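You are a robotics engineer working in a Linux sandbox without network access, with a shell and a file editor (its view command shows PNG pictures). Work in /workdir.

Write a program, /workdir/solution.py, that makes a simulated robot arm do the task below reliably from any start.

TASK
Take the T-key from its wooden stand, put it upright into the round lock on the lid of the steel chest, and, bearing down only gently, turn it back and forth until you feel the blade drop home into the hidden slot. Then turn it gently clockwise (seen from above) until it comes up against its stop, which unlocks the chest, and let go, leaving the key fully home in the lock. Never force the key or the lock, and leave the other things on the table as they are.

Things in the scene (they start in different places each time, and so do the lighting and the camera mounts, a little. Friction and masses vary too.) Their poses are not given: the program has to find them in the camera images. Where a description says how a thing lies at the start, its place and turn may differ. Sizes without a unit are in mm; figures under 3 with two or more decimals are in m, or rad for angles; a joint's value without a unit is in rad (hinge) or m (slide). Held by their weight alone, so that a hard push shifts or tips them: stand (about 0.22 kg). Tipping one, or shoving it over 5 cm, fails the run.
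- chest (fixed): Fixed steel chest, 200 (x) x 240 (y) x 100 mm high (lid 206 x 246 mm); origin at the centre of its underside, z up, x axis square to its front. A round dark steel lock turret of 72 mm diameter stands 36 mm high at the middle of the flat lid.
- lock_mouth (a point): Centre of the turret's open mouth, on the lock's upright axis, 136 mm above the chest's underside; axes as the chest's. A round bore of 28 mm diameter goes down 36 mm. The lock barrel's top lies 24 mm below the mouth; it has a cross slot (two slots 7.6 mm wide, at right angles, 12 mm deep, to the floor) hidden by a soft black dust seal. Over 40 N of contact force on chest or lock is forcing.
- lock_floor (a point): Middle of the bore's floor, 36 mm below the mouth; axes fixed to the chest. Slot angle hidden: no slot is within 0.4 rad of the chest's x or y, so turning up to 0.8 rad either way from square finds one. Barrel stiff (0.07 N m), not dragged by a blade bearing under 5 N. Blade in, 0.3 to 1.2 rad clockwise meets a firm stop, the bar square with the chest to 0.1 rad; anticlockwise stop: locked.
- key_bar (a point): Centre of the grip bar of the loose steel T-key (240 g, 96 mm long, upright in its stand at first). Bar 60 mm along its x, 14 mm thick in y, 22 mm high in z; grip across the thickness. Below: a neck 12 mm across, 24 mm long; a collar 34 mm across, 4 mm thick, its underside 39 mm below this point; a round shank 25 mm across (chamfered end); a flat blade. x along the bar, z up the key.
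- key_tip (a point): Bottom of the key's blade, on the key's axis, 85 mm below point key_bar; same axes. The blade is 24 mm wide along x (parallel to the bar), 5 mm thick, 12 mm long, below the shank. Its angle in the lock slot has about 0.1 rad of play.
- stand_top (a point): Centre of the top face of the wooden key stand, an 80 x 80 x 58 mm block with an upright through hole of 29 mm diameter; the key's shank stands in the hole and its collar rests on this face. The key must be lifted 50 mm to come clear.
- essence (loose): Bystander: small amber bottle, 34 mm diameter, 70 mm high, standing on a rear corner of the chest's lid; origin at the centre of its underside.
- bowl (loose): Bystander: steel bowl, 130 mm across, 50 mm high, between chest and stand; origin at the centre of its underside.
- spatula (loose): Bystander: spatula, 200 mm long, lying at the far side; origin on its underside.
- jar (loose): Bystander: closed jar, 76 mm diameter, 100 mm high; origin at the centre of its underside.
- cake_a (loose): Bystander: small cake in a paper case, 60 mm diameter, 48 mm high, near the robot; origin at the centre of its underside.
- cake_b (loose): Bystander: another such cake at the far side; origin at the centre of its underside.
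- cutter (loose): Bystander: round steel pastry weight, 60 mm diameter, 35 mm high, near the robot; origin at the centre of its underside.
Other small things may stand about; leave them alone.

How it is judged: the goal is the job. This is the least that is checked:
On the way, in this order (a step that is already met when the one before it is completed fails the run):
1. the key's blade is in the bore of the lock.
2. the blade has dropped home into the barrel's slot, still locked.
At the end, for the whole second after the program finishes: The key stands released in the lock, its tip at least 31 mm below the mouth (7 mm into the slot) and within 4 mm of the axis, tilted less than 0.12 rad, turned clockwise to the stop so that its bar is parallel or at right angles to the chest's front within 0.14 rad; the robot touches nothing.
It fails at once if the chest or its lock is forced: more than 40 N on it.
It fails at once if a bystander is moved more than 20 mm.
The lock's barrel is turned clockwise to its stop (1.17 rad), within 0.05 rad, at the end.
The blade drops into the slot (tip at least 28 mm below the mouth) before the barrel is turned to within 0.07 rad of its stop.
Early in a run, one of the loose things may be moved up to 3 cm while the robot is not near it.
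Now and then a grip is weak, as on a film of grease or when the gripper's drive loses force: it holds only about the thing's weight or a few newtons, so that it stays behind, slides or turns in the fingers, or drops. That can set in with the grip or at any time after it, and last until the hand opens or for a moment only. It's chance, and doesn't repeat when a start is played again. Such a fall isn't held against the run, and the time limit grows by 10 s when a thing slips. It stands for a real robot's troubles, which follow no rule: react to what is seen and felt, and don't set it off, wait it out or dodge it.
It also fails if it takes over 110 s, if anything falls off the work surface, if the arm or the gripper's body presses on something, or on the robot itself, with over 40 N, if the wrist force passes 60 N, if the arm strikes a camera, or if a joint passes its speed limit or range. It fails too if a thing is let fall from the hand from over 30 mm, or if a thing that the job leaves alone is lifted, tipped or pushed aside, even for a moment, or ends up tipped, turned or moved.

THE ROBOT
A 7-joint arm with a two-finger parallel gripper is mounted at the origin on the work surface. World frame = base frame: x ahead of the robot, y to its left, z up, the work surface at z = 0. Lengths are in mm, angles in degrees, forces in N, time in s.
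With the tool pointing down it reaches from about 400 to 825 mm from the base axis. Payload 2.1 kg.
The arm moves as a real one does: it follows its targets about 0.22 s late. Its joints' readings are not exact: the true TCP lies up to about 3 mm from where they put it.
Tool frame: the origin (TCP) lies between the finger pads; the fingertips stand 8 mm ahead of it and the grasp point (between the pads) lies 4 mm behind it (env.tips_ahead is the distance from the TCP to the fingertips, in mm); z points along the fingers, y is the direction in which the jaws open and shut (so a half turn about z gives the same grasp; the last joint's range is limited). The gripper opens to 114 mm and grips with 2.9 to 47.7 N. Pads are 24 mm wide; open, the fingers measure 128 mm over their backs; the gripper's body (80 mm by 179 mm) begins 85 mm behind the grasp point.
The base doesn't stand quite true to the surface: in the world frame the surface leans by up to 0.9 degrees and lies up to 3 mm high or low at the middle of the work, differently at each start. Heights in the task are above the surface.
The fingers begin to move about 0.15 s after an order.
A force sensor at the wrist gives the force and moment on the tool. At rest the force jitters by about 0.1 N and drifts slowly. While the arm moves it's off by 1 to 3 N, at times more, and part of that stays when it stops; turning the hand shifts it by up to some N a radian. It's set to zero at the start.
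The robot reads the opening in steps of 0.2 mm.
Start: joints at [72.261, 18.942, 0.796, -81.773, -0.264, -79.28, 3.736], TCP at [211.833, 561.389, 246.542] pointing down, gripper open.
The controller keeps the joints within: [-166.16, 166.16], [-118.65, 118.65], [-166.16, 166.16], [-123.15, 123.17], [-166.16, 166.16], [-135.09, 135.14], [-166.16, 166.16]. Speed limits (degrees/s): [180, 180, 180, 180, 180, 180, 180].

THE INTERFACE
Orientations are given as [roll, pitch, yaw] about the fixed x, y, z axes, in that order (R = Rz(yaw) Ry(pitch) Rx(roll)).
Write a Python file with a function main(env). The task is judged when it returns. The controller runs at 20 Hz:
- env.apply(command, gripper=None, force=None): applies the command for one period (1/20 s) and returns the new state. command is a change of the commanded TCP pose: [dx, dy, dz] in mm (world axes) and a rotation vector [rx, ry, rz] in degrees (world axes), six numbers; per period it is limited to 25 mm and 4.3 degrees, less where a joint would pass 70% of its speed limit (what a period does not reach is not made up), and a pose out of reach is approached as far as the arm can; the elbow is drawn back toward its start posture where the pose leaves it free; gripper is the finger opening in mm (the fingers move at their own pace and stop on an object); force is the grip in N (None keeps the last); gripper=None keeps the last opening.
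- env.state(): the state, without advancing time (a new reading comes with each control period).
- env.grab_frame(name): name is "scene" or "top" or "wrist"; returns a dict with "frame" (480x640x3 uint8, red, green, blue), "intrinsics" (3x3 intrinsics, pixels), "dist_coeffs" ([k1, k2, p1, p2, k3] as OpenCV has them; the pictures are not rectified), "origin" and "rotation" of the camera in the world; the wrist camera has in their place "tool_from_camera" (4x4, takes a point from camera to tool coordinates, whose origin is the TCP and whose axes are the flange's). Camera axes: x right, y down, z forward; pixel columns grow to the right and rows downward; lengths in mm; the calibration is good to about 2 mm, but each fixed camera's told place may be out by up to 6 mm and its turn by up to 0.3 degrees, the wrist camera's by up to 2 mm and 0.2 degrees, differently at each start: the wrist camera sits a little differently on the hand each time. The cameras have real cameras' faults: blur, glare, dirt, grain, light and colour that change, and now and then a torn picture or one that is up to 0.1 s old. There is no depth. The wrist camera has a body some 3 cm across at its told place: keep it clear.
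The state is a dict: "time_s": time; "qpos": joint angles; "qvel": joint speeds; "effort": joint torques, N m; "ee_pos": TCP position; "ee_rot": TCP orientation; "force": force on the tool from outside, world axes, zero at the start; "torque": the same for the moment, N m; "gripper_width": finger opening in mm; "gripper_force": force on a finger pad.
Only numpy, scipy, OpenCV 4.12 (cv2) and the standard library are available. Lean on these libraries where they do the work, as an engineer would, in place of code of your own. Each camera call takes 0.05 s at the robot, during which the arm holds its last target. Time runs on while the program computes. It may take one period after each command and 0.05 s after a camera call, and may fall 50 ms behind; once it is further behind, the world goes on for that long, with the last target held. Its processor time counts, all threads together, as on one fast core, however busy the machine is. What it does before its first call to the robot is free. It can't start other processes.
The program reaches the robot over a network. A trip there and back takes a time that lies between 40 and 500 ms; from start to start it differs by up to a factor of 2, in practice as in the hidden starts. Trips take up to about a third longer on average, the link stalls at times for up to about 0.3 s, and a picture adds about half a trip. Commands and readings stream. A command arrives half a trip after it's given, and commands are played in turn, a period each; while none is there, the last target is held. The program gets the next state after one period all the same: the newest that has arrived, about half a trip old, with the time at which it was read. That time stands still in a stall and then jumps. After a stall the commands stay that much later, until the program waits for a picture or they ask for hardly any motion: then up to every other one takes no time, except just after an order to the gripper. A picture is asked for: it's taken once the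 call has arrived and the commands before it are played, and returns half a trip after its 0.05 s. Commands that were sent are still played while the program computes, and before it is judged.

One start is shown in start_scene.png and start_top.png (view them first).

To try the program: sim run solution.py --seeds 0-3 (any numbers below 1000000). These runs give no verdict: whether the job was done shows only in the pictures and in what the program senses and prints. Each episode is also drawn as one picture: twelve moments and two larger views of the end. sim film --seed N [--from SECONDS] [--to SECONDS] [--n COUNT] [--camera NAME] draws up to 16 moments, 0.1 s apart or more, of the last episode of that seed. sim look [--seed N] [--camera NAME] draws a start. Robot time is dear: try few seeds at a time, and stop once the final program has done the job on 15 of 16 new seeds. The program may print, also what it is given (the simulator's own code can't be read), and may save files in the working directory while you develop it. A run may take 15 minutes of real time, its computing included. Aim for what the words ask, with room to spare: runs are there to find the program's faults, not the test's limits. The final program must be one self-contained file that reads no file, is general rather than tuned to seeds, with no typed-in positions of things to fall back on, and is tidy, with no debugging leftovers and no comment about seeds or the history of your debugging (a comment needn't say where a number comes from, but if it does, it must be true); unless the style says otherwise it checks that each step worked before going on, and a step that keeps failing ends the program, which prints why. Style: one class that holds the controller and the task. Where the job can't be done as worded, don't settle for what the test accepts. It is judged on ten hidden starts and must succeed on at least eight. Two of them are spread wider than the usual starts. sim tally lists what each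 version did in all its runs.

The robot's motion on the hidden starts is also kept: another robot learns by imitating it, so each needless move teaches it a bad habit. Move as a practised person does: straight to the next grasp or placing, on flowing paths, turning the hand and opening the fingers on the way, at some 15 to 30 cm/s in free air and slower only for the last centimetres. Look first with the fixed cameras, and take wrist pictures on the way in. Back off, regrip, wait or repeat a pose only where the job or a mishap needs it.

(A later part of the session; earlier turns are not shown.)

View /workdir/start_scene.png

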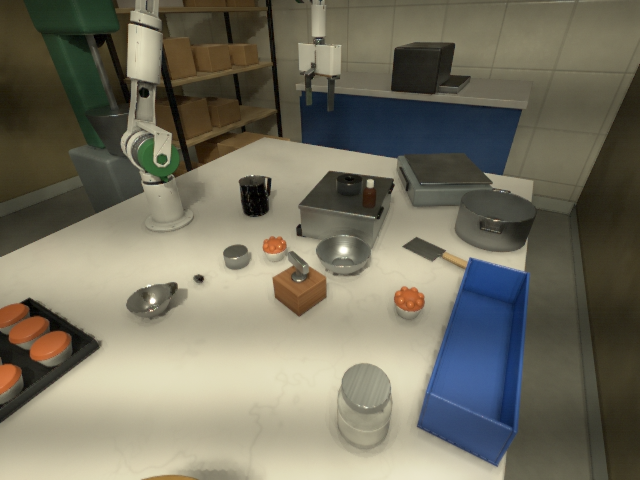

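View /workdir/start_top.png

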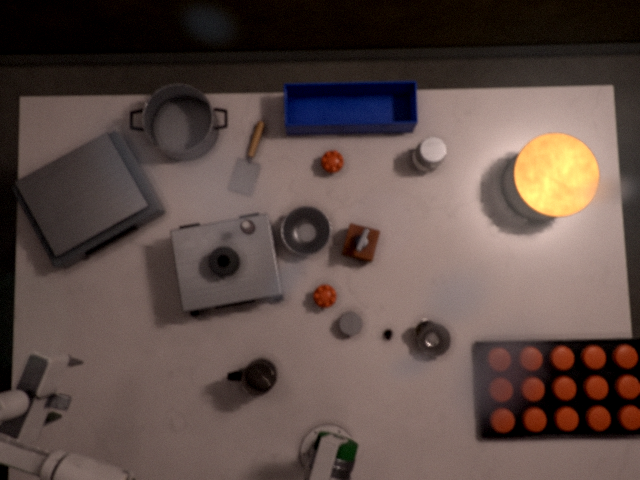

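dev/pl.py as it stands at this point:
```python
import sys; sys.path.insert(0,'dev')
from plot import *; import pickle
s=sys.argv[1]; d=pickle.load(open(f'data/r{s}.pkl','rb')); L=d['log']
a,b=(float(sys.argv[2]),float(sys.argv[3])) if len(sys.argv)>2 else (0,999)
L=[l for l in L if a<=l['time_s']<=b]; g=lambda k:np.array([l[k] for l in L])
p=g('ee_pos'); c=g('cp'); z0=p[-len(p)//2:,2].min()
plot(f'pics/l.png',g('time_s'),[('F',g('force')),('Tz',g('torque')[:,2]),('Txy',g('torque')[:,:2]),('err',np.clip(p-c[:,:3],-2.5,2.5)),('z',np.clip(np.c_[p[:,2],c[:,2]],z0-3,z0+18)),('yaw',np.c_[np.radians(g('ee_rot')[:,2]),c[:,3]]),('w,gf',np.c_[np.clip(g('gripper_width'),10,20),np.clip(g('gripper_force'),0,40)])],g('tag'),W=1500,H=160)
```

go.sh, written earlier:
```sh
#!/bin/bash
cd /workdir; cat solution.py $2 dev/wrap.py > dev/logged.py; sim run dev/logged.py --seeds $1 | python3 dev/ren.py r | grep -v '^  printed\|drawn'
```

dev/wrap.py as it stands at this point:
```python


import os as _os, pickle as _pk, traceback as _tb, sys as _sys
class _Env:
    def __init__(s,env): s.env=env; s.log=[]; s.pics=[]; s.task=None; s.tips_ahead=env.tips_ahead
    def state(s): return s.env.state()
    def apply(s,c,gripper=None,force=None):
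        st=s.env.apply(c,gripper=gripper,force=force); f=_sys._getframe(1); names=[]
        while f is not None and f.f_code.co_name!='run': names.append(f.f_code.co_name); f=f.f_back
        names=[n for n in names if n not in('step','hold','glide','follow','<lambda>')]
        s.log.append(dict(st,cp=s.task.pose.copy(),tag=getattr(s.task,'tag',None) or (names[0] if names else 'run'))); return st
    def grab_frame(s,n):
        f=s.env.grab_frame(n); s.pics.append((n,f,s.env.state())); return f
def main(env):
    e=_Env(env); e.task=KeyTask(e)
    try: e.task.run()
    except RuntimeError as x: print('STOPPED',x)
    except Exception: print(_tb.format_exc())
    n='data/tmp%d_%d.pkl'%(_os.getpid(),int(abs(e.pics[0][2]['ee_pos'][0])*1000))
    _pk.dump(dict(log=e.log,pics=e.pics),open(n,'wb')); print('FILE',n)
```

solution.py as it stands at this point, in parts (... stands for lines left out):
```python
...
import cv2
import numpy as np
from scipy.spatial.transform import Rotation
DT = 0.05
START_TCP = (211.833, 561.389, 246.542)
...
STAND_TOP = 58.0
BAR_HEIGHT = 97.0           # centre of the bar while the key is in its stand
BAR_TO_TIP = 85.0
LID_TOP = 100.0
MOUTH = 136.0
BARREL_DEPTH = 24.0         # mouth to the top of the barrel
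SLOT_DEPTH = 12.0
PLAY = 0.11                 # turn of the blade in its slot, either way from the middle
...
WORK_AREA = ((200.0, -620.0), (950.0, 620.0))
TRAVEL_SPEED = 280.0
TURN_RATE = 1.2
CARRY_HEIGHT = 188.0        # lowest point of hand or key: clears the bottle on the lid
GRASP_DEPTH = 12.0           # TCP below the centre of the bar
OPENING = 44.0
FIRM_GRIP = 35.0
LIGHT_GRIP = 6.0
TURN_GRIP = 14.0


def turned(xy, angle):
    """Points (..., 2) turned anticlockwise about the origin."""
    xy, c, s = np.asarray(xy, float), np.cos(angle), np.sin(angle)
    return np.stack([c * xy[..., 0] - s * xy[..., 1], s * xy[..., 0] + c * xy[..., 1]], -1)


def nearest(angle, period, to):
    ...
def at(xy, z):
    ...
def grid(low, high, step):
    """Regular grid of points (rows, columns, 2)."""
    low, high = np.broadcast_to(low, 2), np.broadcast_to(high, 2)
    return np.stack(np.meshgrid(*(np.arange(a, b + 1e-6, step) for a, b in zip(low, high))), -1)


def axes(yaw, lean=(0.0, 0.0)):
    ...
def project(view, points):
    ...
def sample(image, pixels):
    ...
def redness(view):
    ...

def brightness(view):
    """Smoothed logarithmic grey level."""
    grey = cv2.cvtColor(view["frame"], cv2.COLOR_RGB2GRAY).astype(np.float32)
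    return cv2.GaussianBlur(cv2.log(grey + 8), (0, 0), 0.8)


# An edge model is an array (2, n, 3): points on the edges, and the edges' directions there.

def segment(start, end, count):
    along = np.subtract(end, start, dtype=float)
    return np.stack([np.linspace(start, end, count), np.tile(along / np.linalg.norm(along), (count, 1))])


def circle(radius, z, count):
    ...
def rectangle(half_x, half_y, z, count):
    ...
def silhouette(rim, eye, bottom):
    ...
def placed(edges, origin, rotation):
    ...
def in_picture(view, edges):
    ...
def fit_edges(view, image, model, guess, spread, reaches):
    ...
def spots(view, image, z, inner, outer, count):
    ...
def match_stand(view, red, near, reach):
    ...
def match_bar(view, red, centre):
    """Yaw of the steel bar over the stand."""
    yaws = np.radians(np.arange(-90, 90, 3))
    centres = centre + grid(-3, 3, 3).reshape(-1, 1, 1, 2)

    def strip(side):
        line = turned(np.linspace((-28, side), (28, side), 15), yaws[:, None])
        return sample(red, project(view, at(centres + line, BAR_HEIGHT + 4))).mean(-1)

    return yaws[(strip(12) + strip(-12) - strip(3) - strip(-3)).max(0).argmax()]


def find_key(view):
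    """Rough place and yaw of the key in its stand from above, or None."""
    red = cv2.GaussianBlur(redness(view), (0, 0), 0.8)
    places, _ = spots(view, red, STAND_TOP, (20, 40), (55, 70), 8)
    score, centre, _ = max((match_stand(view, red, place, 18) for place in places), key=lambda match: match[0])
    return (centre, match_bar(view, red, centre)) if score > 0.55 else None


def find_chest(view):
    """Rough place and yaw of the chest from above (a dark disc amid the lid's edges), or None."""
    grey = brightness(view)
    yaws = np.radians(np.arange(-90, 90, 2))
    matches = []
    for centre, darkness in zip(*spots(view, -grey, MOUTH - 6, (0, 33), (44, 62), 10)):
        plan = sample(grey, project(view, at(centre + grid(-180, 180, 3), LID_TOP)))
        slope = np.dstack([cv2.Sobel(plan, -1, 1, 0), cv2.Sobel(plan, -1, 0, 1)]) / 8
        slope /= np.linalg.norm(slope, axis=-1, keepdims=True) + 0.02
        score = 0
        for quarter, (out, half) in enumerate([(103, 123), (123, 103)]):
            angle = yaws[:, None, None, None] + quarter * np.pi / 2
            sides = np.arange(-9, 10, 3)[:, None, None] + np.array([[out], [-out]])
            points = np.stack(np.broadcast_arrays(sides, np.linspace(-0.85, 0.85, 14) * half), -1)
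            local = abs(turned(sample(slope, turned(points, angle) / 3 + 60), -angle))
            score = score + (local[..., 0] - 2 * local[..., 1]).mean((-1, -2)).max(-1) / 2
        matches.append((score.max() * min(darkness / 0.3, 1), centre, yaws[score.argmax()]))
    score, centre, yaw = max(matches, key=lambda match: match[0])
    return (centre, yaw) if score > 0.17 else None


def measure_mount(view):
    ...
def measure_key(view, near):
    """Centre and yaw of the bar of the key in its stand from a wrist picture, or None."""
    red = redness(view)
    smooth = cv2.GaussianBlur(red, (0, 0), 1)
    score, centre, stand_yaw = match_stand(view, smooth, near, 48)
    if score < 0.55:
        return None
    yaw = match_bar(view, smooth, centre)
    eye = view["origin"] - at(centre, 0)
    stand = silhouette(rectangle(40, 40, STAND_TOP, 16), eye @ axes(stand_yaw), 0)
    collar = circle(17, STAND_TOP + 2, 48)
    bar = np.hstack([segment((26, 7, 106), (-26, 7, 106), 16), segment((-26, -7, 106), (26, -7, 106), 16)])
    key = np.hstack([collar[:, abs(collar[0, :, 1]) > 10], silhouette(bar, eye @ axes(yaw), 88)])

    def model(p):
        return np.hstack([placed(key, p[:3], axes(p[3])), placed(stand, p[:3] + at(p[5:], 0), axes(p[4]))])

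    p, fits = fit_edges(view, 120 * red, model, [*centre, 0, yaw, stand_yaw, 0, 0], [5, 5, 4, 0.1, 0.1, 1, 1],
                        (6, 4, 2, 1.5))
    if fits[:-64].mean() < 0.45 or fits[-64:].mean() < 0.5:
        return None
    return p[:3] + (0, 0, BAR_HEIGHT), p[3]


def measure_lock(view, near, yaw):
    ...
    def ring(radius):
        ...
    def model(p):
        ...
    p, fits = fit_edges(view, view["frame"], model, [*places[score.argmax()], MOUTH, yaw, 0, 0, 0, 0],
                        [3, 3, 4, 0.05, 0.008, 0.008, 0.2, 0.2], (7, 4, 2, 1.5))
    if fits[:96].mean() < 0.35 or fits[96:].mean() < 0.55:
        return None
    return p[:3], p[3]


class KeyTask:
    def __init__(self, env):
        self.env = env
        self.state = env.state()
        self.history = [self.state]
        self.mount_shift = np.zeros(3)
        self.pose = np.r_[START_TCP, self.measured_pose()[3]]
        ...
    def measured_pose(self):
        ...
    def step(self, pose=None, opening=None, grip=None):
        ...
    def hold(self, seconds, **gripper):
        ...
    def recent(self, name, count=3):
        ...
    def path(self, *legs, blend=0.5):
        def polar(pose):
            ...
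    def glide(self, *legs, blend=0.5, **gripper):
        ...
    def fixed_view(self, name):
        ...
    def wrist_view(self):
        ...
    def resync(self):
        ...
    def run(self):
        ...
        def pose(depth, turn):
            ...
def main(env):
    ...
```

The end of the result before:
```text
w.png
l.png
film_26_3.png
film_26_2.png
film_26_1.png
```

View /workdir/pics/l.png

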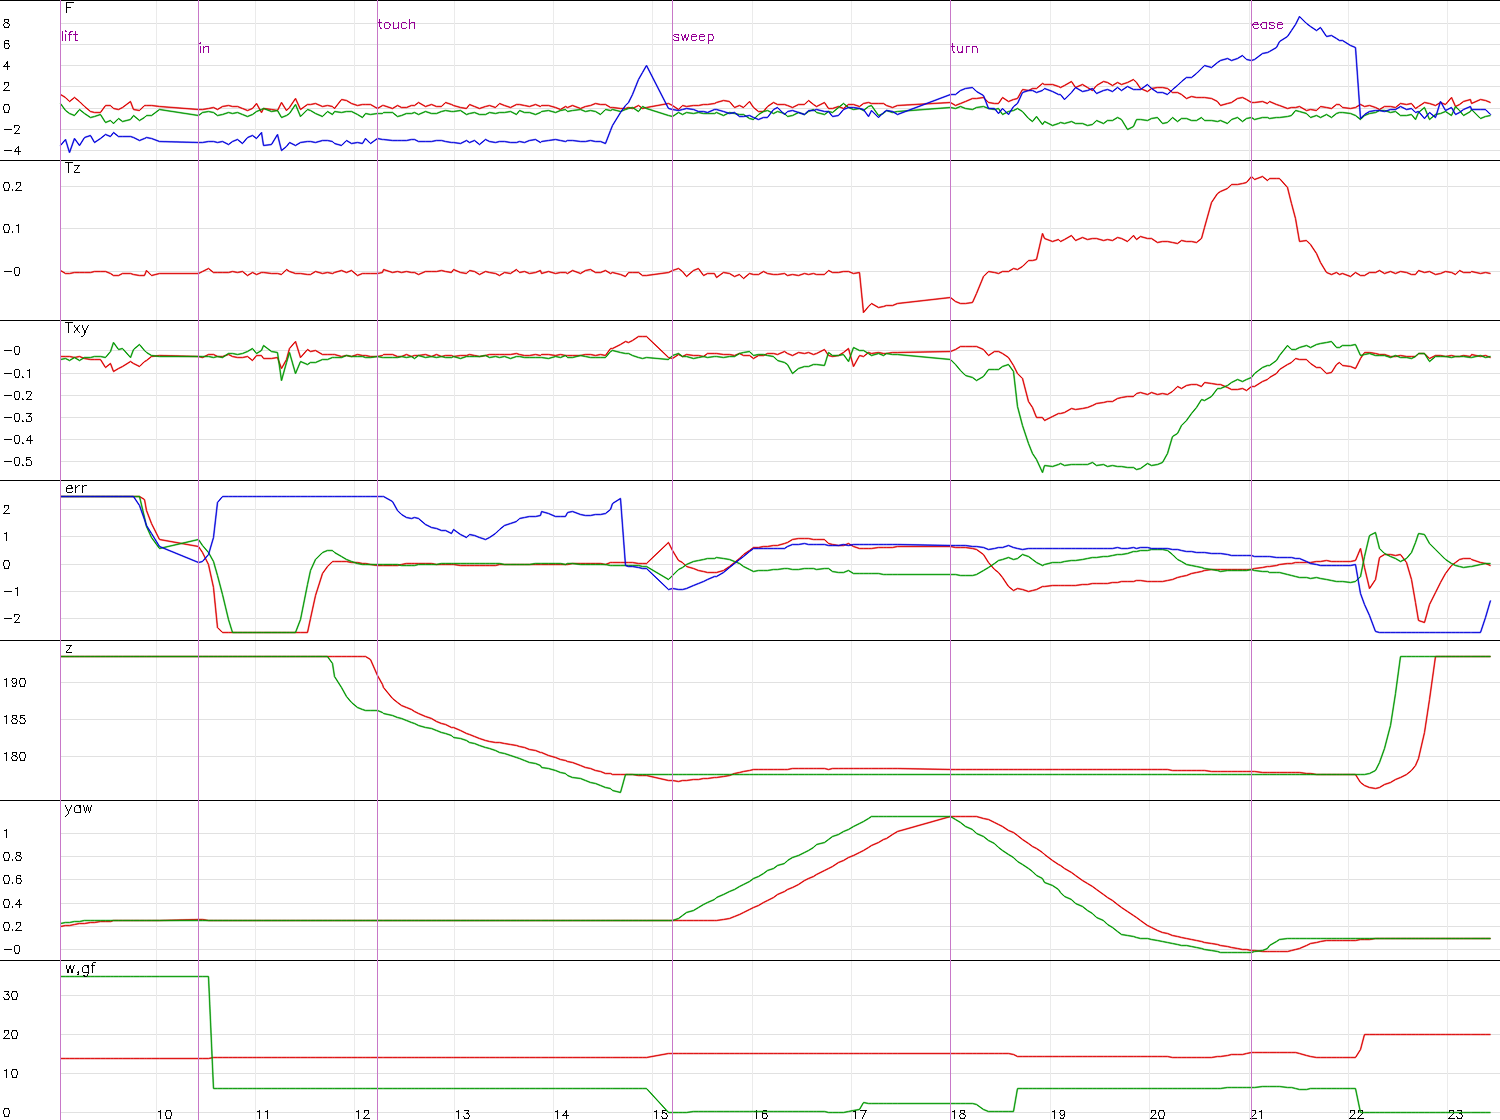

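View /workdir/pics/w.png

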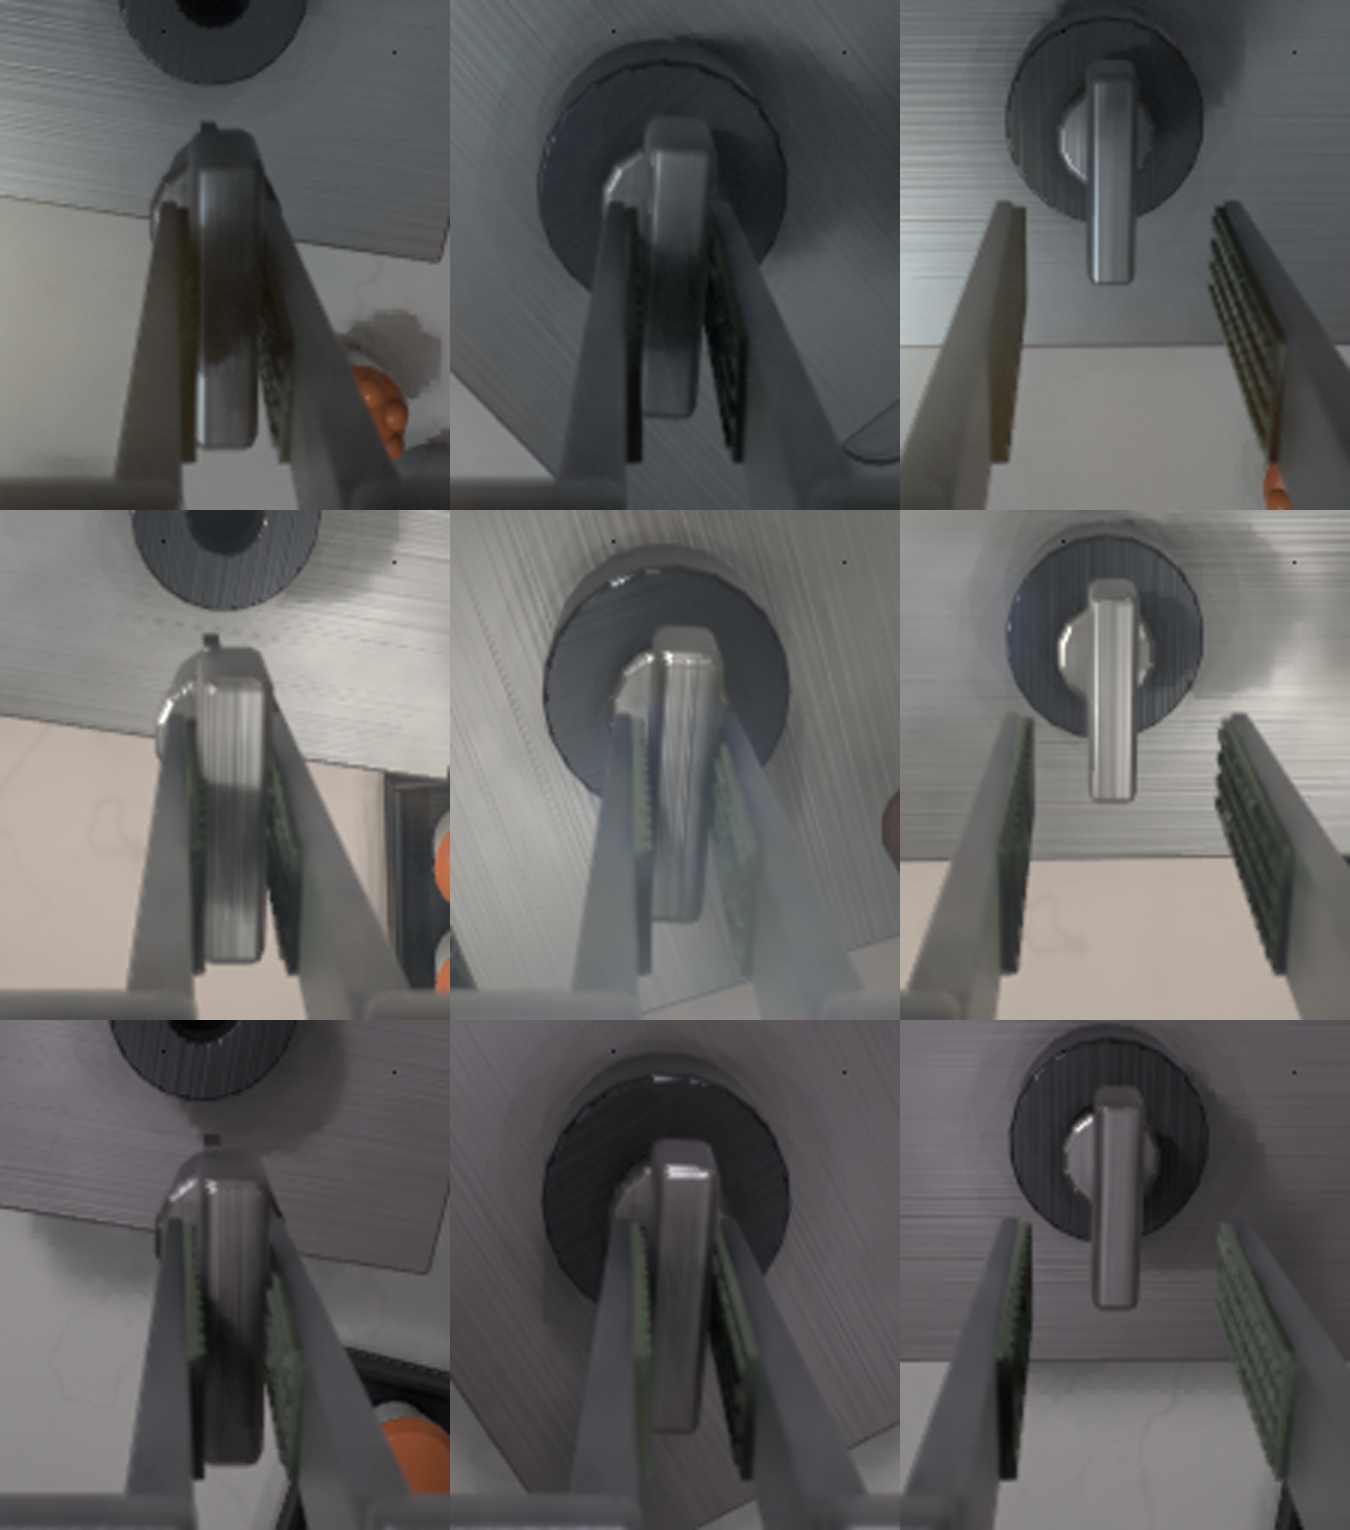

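```bash
cd /workdir; cat > dev/inh.py <<'E'
import sys,pickle,time; sys.path.insert(0,'.')
from solution import *
np.set_printoptions(suppress=True,linewidth=200,precision=2)
def hand_view(f,shift):
    m=np.asarray(f['tool_from_camera']); return dict(f,origin=m[:3,3]+shift,axes=m[:3,:3])
def measure_hold(view, expected):
    collar=circle(16.8,37,48); a=np.arctan2(collar[0,:,1],collar[0,:,0])
    parts=[segment((-29.5,-4,-9.6),(-29.5,4,-9.6),6),segment((30,-1,9),(30,4,9),5),segment((12,-1.2,85),(12,1.2,85),2),collar[:,(a<-.75)&(a>-1.35)]]
    key=np.hstack(parts)
    grey=brightness(view)
    x,z,p=(g.ravel() for g in np.meshgrid(np.arange(-6,6.1,.6),np.arange(-20,30,.8),np.arange(-.15,.151,.0125),indexing='ij'))
    xz=turned(key[0][:,::2],-p[:,None])+np.c_[x+expected[0],z+expected[1]][:,None]
    P=np.stack([xz[...,0],np.broadcast_to(key[0][:,1],xz.shape[:2]),xz[...,1]],-1)
    G=np.dstack([cv2.Sobel(grey,-1,1,0),cv2.Sobel(grey,-1,0,1)])/8; G/=np.linalg.norm(G,axis=-1,keepdims=True)+.03
    uv=project(view,P); n=in_picture(view,placed(key,(expected[0],0,expected[1]),np.eye(3)))[1]
    g=np.vstack([sample(G,u) for u in np.array_split(uv,4)]); e=abs((g*n).sum(-1))-.5*abs((g*turned(n,np.pi/2)).sum(-1))
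    sc=e.mean(1)-.0*abs(p); i=sc.argmax()
    near=(abs(x)<1.3)&(abs(z)<3.3)&(abs(p)<.02); j=np.flatnonzero(near)[sc[near].argmax()]
    return (x[i],z[i],p[i],sc[i]),(x[j],z[j],p[j],sc[j]),uv[i],uv[j]
ims=[]
for s,k,ex in [(0,3,(.7,-9.2+1.1)),(1,3,(1.2,-13.1-4.7)),(2,3,(.4,-13.6-3.2)),(3,3,(.6,-13.6-4.6)),(1,4,(1.2,-4.8)),(2,4,(.4,-4.8)),(3,4,(.6,-6.2))]:
    d=pickle.load(open(f'data/r{s}.pkl','rb')); sh=measure_mount(hand_view(d['pics'][1][1],0)); v=hand_view(d['pics'][k][1],sh)
    t=time.process_time(); a,b,u,w=measure_hold(v,ex); print(s,k,np.array(a),np.array(b),round(time.process_time()-t,2))
    K=4; M=np.array([[K,0,-K*295],[0,K,-K*215]],float); im=cv2.warpAffine(v['frame'][:,:,::-1].copy(),M,(260,560),flags=cv2.INTER_CUBIC); im=(255*(im/255.)**.7).astype(np.uint8)
    for uv,c in((u,(0,0,255)),(w,(0,255,0))):
        for q in uv: cv2.circle(im,tuple((M@[*q,1]*8).astype(int)),10,c,-1,cv2.LINE_AA,3)
    ims.append(im)
cv2.imwrite('pics/w.png',np.hstack(ims))
E
python3 dev/inh.py
```

View /workdir/pics/w.png

```text
0 3 [-0.   -2.4   0.03  0.76] [-0.  -2.4  0.   0.7] 0.54
1 3 [-0.    0.8   0.    0.77] [-0.    0.8   0.    0.77] 0.31
2 3 [-0.6   0.8   0.01  0.68] [-0.6   0.8   0.01  0.68] 0.17
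3 3 [-1.8   5.6   0.03  0.63] [-0.6   3.2   0.01  0.6 ] 0.17
1 4 [-0.   -1.6  -0.02  0.74] [-0.6  -0.8  -0.01  0.73] 0.19
2 4 [ 0.6   1.6  -0.02  0.66] [-0.    2.4  -0.01  0.66] 0.16
3 4 [-2.4   4.8  -0.01  0.73] [-1.2   3.2  -0.01  0.7 ] 0.17
```

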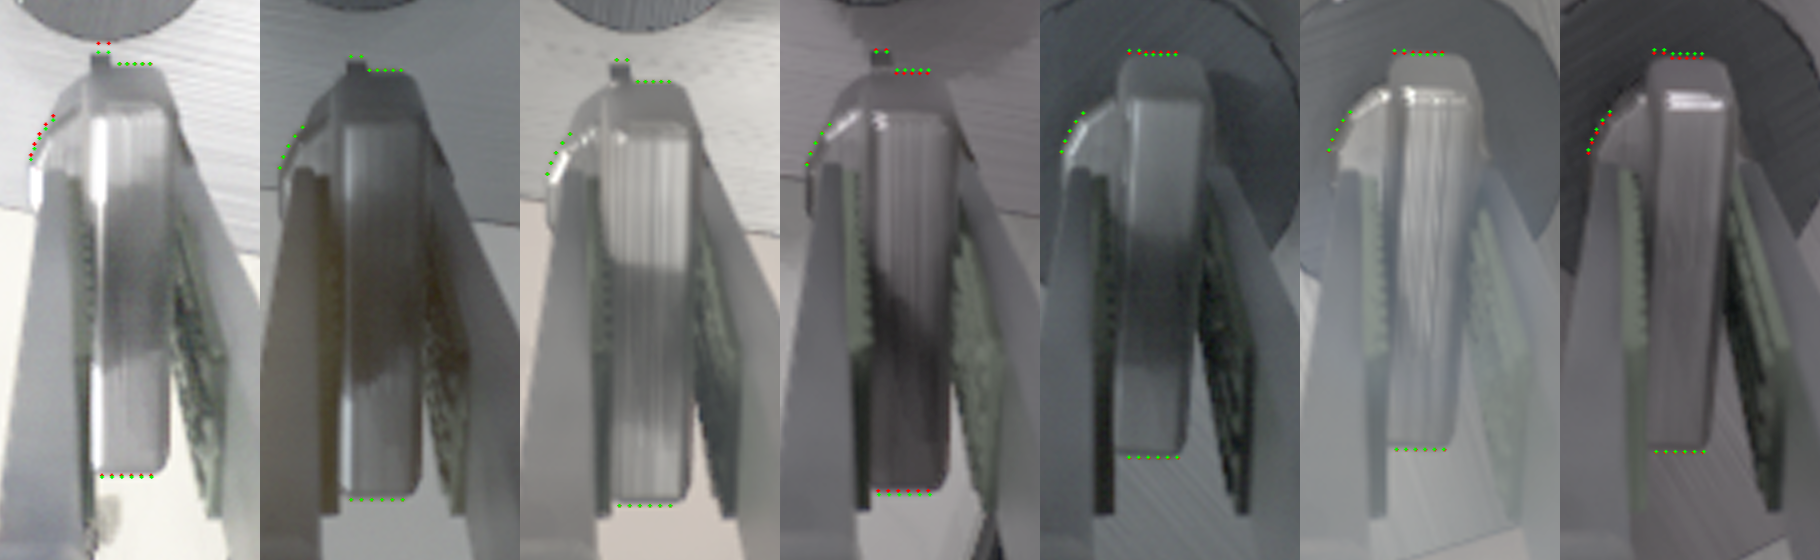

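```bash
cd /workdir; python3 - <<'E'
s=open('solution.py').read()
s=s[:s.index('class KeyTask:')]
a=s.index('DT = 0.05'); b=s.index('def turned')
s=s[:a]+'''DT = 0.05
START_TCP = (211.833, 561.389, 246.542)     # the pose that the first command is added to

# The things' sizes.
STAND_TOP = 58.0
BAR_HEIGHT = 97.0           # centre of the bar while the key is in its stand
BAR_TO_TIP = 85.0
BAR_THICKNESS = 14.0
LID_TOP = 100.0
MOUTH = 136.0
BARREL_DEPTH = 24.0         # from the mouth to the top of the barrel
PAD_WIDTH = 24.0

# The way of working.
WORK_AREA = ((200.0, -620.0), (950.0, 620.0))
TRAVEL_SPEED = 280.0
TURN_RATE = 1.2
CARRY_HEIGHT = 188.0        # lowest point of hand or key in transit: clears the bottle on the lid
GRASP_DEPTH = 12.0          # TCP below the bar's centre: the pads still cover the bar after the drop
OPENING = 40.0
GUIDE_OPENING = 15.0        # the pads turn the bar but leave the key free to sink
FIRM_GRIP = 35.0
LIGHT_GRIP = 7.0            # gives way long before the lock is forced
ENTRY_TURN = 0.15           # anticlockwise from square, where there is no slot
SEARCH_END = 1.4            # beyond the last place where there can be one
STOP_RANGE = (-0.3, 0.1)    # where the hand meets the clockwise stop, with all the play
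BITE_MOMENT = 0.045         # between the blade's rubbing on the barrel and the barrel's own drag
STOP_MOMENT = 0.125
TRIES = 4


'''+s[b:]
s=s.replace('''    """Yaw of the steel bar over the stand."""''','''    """Yaw of the steel bar over the stand, and how clearly its ends stand out from the wood."""''')
s=s.replace('''np.linspace((-28, side), (28, side), 15), yaws[:, None])''','''np.c_[np.r_[-28:-15:3, 16:29:3], np.full(10, side)], yaws[:, None])''')
s=s.replace('''    return yaws[(strip(12) + strip(-12) - strip(3) - strip(-3)).max(0).argmax()]
''','''    contrast = (strip(12) + strip(-12) - strip(3) - strip(-3)).max(0) / 2
    return yaws[contrast.argmax()], contrast.max()
''')
s=s.replace("(centre, match_bar(view, red, centre)) if","(centre, match_bar(view, red, centre)[0]) if")
s=s.replace('''    if score < 0.55:
        return None
    yaw = match_bar(view, smooth, centre)
''','''    yaw, contrast = match_bar(view, smooth, centre)
    if score < 0.55 or contrast < 0.1:
        return None
''')
s=s.replace("rectangle(40, 40, STAND_TOP, 16), eye @ axes(stand_yaw), 0)","rectangle(39.6, 39.6, STAND_TOP, 16), eye @ axes(stand_yaw), 0)     # its edges are rounded")
s+='''def measure_slip(view, bar_x, bar_z, pitch):
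    """How far the key has slid down and swung from where it should be in the hand; view is in tool axes."""
    collar = circle(16.8, 37, 48)
    outline = np.hstack([segment((-29.5, -4, -9.6), (-29.5, 4, -9.6), 8),       # far end of the bar
                         segment((30, -1, 9), (30, 4, 9), 4),                   # near end of the bar
                         segment((12, -1.2, BAR_TO_TIP), (12, 1.2, BAR_TO_TIP), 3),
                         collar[:, 38:43]])
    slide, swing = grid((-22, -0.15), (32, 0.15), (0.5, 0.0075)).reshape(-1, 2).T
    xz = turned(outline[0, :, ::2], -(pitch + swing)[:, None]) + np.c_[np.full_like(slide, bar_x), bar_z + slide][:, None]
    points = np.stack(np.broadcast_arrays(xz[..., 0], outline[0, :, 1], xz[..., 1]), -1)
    normals = in_picture(view, placed(outline, (bar_x, 0, bar_z), np.eye(3)))[1]
    slope = sample(slopes(brightness(view), 0.06), project(view, points))
    score = (abs((slope * normals).sum(-1)) - 0.5 * abs((slope * turned(normals, np.pi / 2)).sum(-1))).mean(-1)
    best = score.argmax()
    unmoved = score[(abs(slide) < 4) & (abs(swing) < 0.02)].max()
    return (slide[best], swing[best]) if score[best] > unmoved + 0.1 else (0.0, 0.0)


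class KeyTask:
    """Drives the arm through the job. A pose is [x, y, z, yaw] of the TCP, with the fingers pointing down."""

    def __init__(self, env):
        self.env = env
        self.state = env.state()
        self.history = [self.state]
        self.pose = np.r_[START_TCP, self.measured_pose()[3]]       # as commanded
        self.mount_shift = np.zeros(3)      # of the wrist camera, in tool axes
        self.stand = self.key_yaw = None    # the key in its stand
        self.mouth = self.square = None     # the lock's mouth, and the hand's yaw that is square with the chest
        self.bar_x = self.bar_z = self.pitch = 0.0      # the key in the hand, in tool axes
        self.free_moment = 0.0              # what the wrist reads about the upright while nothing resists

    # Moving and sensing

    def measured_pose(self):
        return np.r_[self.state["ee_pos"], np.radians(self.state["ee_rot"][2])]

    def step(self, pose=None, opening=None, grip=None):
        """Command a pose for one period."""
        pose = self.pose if pose is None else np.array(pose, float)
        change = pose - self.pose
        self.state = self.env.apply([*change[:3], 0, 0, np.degrees(change[3])], gripper=opening, force=grip)
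        self.history.append(self.state)
        self.pose = pose

    def hold(self, seconds, until=None, **gripper):
        """Stand still; returns whether until() came true first."""
        return self.follow([self.pose] * round(seconds / DT), until, **gripper)

    def follow(self, poses, until=None, **gripper):
        """Play poses, with an order to the gripper at the first; returns whether until() cut them short."""
        for pose in poses:
            self.step(pose, **gripper)
            gripper = {}
            if until and until():
                return True
        return False

    def glide(self, *legs, blend=0.6, until=None, **gripper):
        """Move through legs (pose, speed) on arcs about the base, with the corners rounded over blend seconds."""
        def polar(pose):
            return np.array([np.hypot(pose[0], pose[1]), np.arctan2(pose[1], pose[0]), pose[2], pose[3]])

        times, knots = [0.0], [polar(self.pose)]
        for pose, speed in legs:
            knots.append(polar(pose))
            change = knots[-1] - knots[-2]
            length = np.linalg.norm(change[:3] * (1, (knots[-1][0] + knots[-2][0]) / 2, 1))
            times.append(times[-1] + max(length / speed, abs(change[3]) / TURN_RATE, 1e-3))
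        window = np.hanning(round(blend / DT) + 3)[1:-1]
        clock = np.arange(DT - blend, times[-1] + blend + DT, DT)
        radius, bearing, z, yaw = (np.convolve(np.interp(clock, times, track), window / window.sum(), "valid")
                                   for track in np.transpose(knots))
        return self.follow(np.c_[radius * np.cos(bearing), radius * np.sin(bearing), z, yaw], until, **gripper)

    def recent(self, name, count=3, ago=0):
        """Median of the last readings, or of those some periods ago."""
        return np.median([state[name] for state in self.history[-count - ago:][:count]], axis=0)

    def key_lost(self):
        return self.state["gripper_width"] < BAR_THICKNESS - 3

    def close_on_bar(self, grip):
        """Close the fingers; returns whether they have the bar across its thickness."""
        def closed():
            return self.key_lost() or (self.state["gripper_force"] > 0.5
                                       and self.state["gripper_width"] < BAR_THICKNESS + 0.8)

        return self.hold(2.0, closed, opening=0, grip=grip) and not self.key_lost()

    def open_hand(self):
        if not self.hold(2.0, lambda: self.state["gripper_width"] > BAR_THICKNESS + 10, opening=OPENING, grip=LIGHT_GRIP):
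            raise RuntimeError("the fingers do not open")

    # Looking

    def fixed_view(self, name):
        view = self.env.grab_frame(name)
        return dict(view, axes=Rotation.from_euler("xyz", view["rotation"], degrees=True).as_matrix())

    def wrist_views(self, settle=0.35):
        """One wrist picture, as a view in the world and as a view in tool axes."""
        self.hold(settle)
        before = self.state
        view = self.env.grab_frame("wrist")
        self.state = self.env.state()
        mount = np.asarray(view["tool_from_camera"])
        in_tool = dict(view, origin=mount[:3, 3] + self.mount_shift, axes=mount[:3, :3])
        # The picture was taken between the two readings.
        share = np.array([0.4, 0.6])
        hand = Rotation.from_euler("xyz", [before["ee_rot"], self.state["ee_rot"]], degrees=True).mean(share).as_matrix()
        tcp = share @ [before["ee_pos"], self.state["ee_pos"]]
        return dict(view, origin=tcp + hand @ in_tool["origin"], axes=hand @ in_tool["axes"]), in_tool

    def survey(self):
        """Find the key and the chest from above, and see how the wrist camera sits on the hand."""
        key = chest = None
        for _ in range(TRIES):
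            view = self.fixed_view("top")
            key, chest = key or find_key(view), chest or find_chest(view)
            if key and chest:
                break
        else:
            raise RuntimeError("the top camera does not show the " + ("chest" if key else "key"))
        self.stand, self.key_yaw = key
        self.mouth, self.square = at(chest[0], MOUTH), chest[1]
        for _ in range(2):
            shift = measure_mount(self.wrist_views(settle=0)[1])
            if shift is not None:
                self.mount_shift = shift
                break

    def look_at_key(self):
        """Bring the wrist camera over the stand; returns the centre of the key's bar."""
        for attempt in range(TRIES):
            short = turned((62, 8 * attempt), self.key_yaw)
            self.glide(([*(self.stand - short), CARRY_HEIGHT + 8, self.key_yaw], TRAVEL_SPEED), opening=OPENING)
            found = measure_key(self.wrist_views()[0], self.stand)
            if found:
                self.stand, self.key_yaw = found[0][:2], nearest(found[1], np.pi, self.key_yaw)
                return found[0]
        raise RuntimeError("the key is not to be seen upright in its stand")

    def look_at_lock(self):
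        """Measure the lock, and the key in the hand, from the viewing pose."""
        for attempt in range(TRIES):
            if attempt:
                self.glide((self.viewing_pose() + (0, 0, 10 * attempt, 0), 100))
            view, in_tool = self.wrist_views()
            found = measure_lock(view, self.mouth[:2], self.square)
            if found:
                self.mouth, self.square = found
                self.note_slip(in_tool)
                return
        raise RuntimeError("the wrist camera does not show the lock")

    def note_slip(self, in_tool):
        slide, swing = measure_slip(in_tool, self.bar_x, self.bar_z, self.pitch)
        if slide or swing:
            print(f"the key has moved in the fingers by {slide:.0f} mm and {swing:.2f} rad")
            self.bar_z += slide
            self.pitch += swing

    # Places at the lock

    def lock_pose(self, depth, turn=ENTRY_TURN, aside=0.0):
        """The pose with the key's tip on the lock's axis (or aside along the bar), at a depth below the mouth."""
        yaw = self.square + turn
        ahead = self.bar_x + BAR_TO_TIP * self.pitch - aside
        return np.r_[self.mouth[:2] - turned((ahead, 0), yaw), self.mouth[2] - depth + self.bar_z + BAR_TO_TIP, yaw]

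    def viewing_pose(self):
        """Short of the lock, so that the camera looks straight down on it, past the key."""
        return self.lock_pose(MOUTH - CARRY_HEIGHT, aside=-45)

    def tip_depth(self):
        return self.mouth[2] - (self.state["ee_pos"][2] - self.bar_z - BAR_TO_TIP)

    # The job

    def grasp(self):
        """Grip the key in its stand; returns whether it is held."""
        bar = self.look_at_key()
        pose = np.r_[bar - (0, 0, GRASP_DEPTH), self.key_yaw]
        self.glide((pose + (0, 0, 40, 0), 200), (pose, 100), blend=0.5)
        if not self.close_on_bar(FIRM_GRIP):
            return False
        hand = self.measured_pose()
        self.bar_x, self.bar_z, self.pitch = turned(bar[:2] - hand[:2], -hand[3])[0], hand[2] - bar[2], 0.0
        return True

    def carry(self):
        """Draw the key straight out and take it to the lock; returns whether it is still held."""
        self.square = nearest(self.square, np.pi / 2, self.pose[3] - ENTRY_TURN)
        goal = self.viewing_pose()
        climb = self.pose + (goal - self.pose) * 60 / np.linalg.norm((goal - self.pose)[:2])
        climb[2] = goal[2]
        return not self.glide((self.pose + (0, 0, 45, 0), 90), (self.pose + (0, 0, 85, 0), 200),
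                              (climb, TRAVEL_SPEED), (goal, TRAVEL_SPEED), until=self.key_lost)

    def fetch_key(self):
        for _ in range(TRIES):
            if self.grasp() and self.carry():
                return
            print("the key did not come along")
            self.open_hand()
            self.glide(([*self.pose[:2], max(self.pose[2], BAR_HEIGHT + 50), self.pose[3]], 150), blend=0.3)
        raise RuntimeError("the key does not stay in the fingers")

    def lower_key(self, aside):
        """Lower the key into the bore until it lands on something; returns whether that is the barrel."""
        def landed():
            creeping = self.tip_depth() > BARREL_DEPTH - 5
            rise = self.recent("force", 2 if creeping else 3)[2] - self.recent("force", 10, ago=6)[2]
            return rise > (1.0 if creeping else 3.5) or self.key_lost()

        legs = [(-32, 150), (-10, 80), (BARREL_DEPTH - 3.5, 30), (BARREL_DEPTH + 6, 3)]
        self.glide(*((self.lock_pose(depth, aside=aside), speed) for depth, speed in legs),
                   blend=0.4, until=landed, grip=LIGHT_GRIP)
        if self.key_lost():
            return self.retake_in_lock()
        if self.tip_depth() < BARREL_DEPTH - 7:
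            self.step([*self.pose[:2], self.state["ee_pos"][2], self.pose[3]])
            self.note_slip(self.wrist_views()[1])
        return self.tip_depth() > BARREL_DEPTH - 7

    def retake_in_lock(self):
        """Close the fingers again on a key that has slid out of them into the bore."""
        print("the key slid out of the fingers over the lock")
        self.open_hand()
        self.bar_z, self.pitch = -GRASP_DEPTH, 0.0
        self.glide((self.lock_pose(BARREL_DEPTH - 35), 100), (self.lock_pose(BARREL_DEPTH), 60), blend=0.4)
        if not self.close_on_bar(LIGHT_GRIP):
            raise RuntimeError("the key has fallen beside the lock")
        return True

    def insert(self):
        """Stand the key on the barrel and ease the fingers, so that it bears with just its own weight."""
        for aside in (0, 0, 3, -3, 6, -6):
            self.look_at_lock()
            if self.lower_key(aside):
                break
            print("the blade missed the bore")
            self.glide((self.lock_pose(-25, aside=aside), 80), (self.viewing_pose(), 150), blend=0.4)
        else:
            raise RuntimeError("the key does not go into the bore")
        self.step([*self.pose[:2], self.state["ee_pos"][2], self.pose[3]], opening=GUIDE_OPENING)
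        if not self.hold(2.0, lambda: self.state["gripper_width"] > GUIDE_OPENING - 0.5):
            raise RuntimeError("the fingers do not ease")
        self.bar_z, self.pitch = -GRASP_DEPTH, 0.0
        if np.linalg.norm((self.lock_pose(BARREL_DEPTH) - self.pose)[:3]) > 4:
            self.glide((self.lock_pose(BARREL_DEPTH), 40), blend=0.3)
        self.free_moment = self.recent("torque", 12)[2]

    def twist(self, end, moment, rate):
        """Turn the key towards end at rate(turn); returns the turn at which it resists with a moment, or None."""
        turn = self.pose[3] - self.square
        sense = np.sign(end - turn)
        speed, regrips = 0.0, 0
        while sense * (end - turn) > 0:
            speed = min(speed + 2.5 * DT, rate(turn))
            turn += sense * speed * DT
            pose = self.pose + np.clip(self.lock_pose(BARREL_DEPTH, turn) - self.pose, -0.25, 0.25)
            self.step([*pose[:2], self.pose[2], pose[3]])
            load = self.recent("torque")[2] - self.free_moment
            if abs(load) < 0.02:
                self.free_moment += 0.05 * load
            if -sense * load > moment:
                return self.measured_pose()[3] - self.square
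            if self.state["gripper_width"] > GUIDE_OPENING + 3 and abs(load) < STOP_MOMENT:
                regrips += 1
                if regrips == TRIES:
                    raise RuntimeError("the key keeps turning in the fingers")
                self.renew_hold(sense)
                turn, speed = self.pose[3] - self.square, 0.0
        return None

    def renew_hold(self, sense):
        """The bar has prised the fingers apart: open them, turn back to the bar and close in again."""
        print("the fingers gave way")
        lag = (self.state["gripper_width"] - BAR_THICKNESS) / PAD_WIDTH
        self.glide(([*self.pose[:3], self.measured_pose()[3] - sense * lag], 40), blend=0.3, opening=OPENING)
        self.open_hand()
        self.hold(2.0, lambda: self.state["gripper_width"] < GUIDE_OPENING + 0.5, opening=GUIDE_OPENING)

    def feel_for_slot(self, rate):
        """Turn forth and back; returns whether the blade has dropped in and taken hold of the barrel."""
        return any(self.twist(end, BITE_MOMENT, lambda turn: rate) is not None for end in (SEARCH_END + 0.4 * rate, 0.0))

    def turn_to_stop(self):
        """Turn clockwise, slowing as the key comes square; returns whether it met the stop there."""
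        turn = self.twist(STOP_RANGE[0] - 0.08, STOP_MOMENT, lambda turn: np.clip(0.18 + 2 * turn, 0.18, 0.7))
        print("stop", turn)
        return turn is not None and turn < STOP_RANGE[1]

    def unlock(self):
        for rate in (0.5, 0.35, 0.25):
            if self.feel_for_slot(rate) and self.turn_to_stop():
                return
            print("the blade has not gone home yet")
        raise RuntimeError("the key does not find the slot and the stop")

    def let_go(self):
        """Take the strain off within the blade's play, which leaves the barrel at its stop, and withdraw."""
        self.glide(([*self.pose[:3], self.square], 40), blend=0.3)
        self.hold(0.15)
        self.open_hand()
        self.glide((self.pose + (0, 0, 60, 0), 150), blend=0.5)

    def run(self):
        self.survey()
        self.fetch_key()
        self.insert()
        self.unlock()
        self.let_go()


def main(env):
    try:
        KeyTask(env).run()
    except RuntimeError as reason:
        print("Stopped:", reason)
    else:
        print("Done: the key is home and turned to its stop.")
'''
s=s.replace('''    low, high = np.broadcast_to(low, 2), np.broadcast_to(high, 2)
    return np.stack(np.meshgrid(*(np.arange(a, b + 1e-6, step) for a, b in zip(low, high))), -1)''','''    ranges = zip(*(np.broadcast_to(value, 2) for value in (low, high, step)))
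    return np.stack(np.meshgrid(*(np.arange(a, b + 1e-6, d) for a, b, d in ranges)), -1)''')
s=s.replace('''        slope = np.dstack([cv2.Sobel(plan, -1, 1, 0), cv2.Sobel(plan, -1, 0, 1)]) / 8
        slope /= np.linalg.norm(slope, axis=-1, keepdims=True) + 0.02
''','''        slope = slopes(plan, 0.02)
''')
s=s.replace('''# An edge model''','''def slopes(grey, half):
    """Gradient vectors with their length levelled off below 1; a gradient of size half gives 0.5."""
    dx, dy = (cv2.Sobel(grey, -1, *order, scale=1 / 8) for order in ((1, 0), (0, 1)))
    size = cv2.magnitude(dx, dy) + half
    return cv2.merge([dx / size, dy / size])


# An edge model''')
open('solution.py','w').write(s)
w=open('dev/wrap.py').read()
w=w.replace("try: e.task.run()","try:\n        e.task.run(); e.task.tag='post'; e.task.wrist_views(0.6); t=e.task; print('DONE')").replace("dict(log=e.log,pics=e.pics)","dict(log=e.log,pics=e.pics,task={k:v for k,v in vars(e.task).items() if k not in('env','history')})")
open('dev/wrap.py','w').write(w)
E
dev/go.sh 4-7; python3 dev/pl.py 4 3 99
```

View /workdir/pics/l.png

```text
seed 4: ran (21.72 s, 0.13 s of it while the program computed)
  peaks (forces smoothed over 0.04 s; joint_speed as a share of its limit): {'wrist_N': 14.4, 'joint_speed': 0.25}
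    the key has moved in the fingers by 8 mm and -0.01 rad
    stop -0.090166279694606
    DONE
seed 5: ran (22.39 s, 0.16 s of it while the program computed)
  peaks (forces smoothed over 0.04 s; joint_speed as a share of its limit): {'wrist_N': 4.57, 'joint_speed': 0.23}
    stop -0.08448504575802135
    DONE
seed 6: ran (23.8 s, 0.15 s of it while the program computed)
  peaks (forces smoothed over 0.04 s; joint_speed as a share of its limit): {'wrist_N': 8.18, 'joint_speed': 0.23}
    stop -0.06998548000992859
    DONE
seed 7: ran (26.05 s, 0.24 s of it while the program computed)
  peaks (forces smoothed over 0.04 s; joint_speed as a share of its limit): {'wrist_N': 4.72, 'joint_speed': 0.22}
    stop -0.10363790471758541
    DONE
4 run
```

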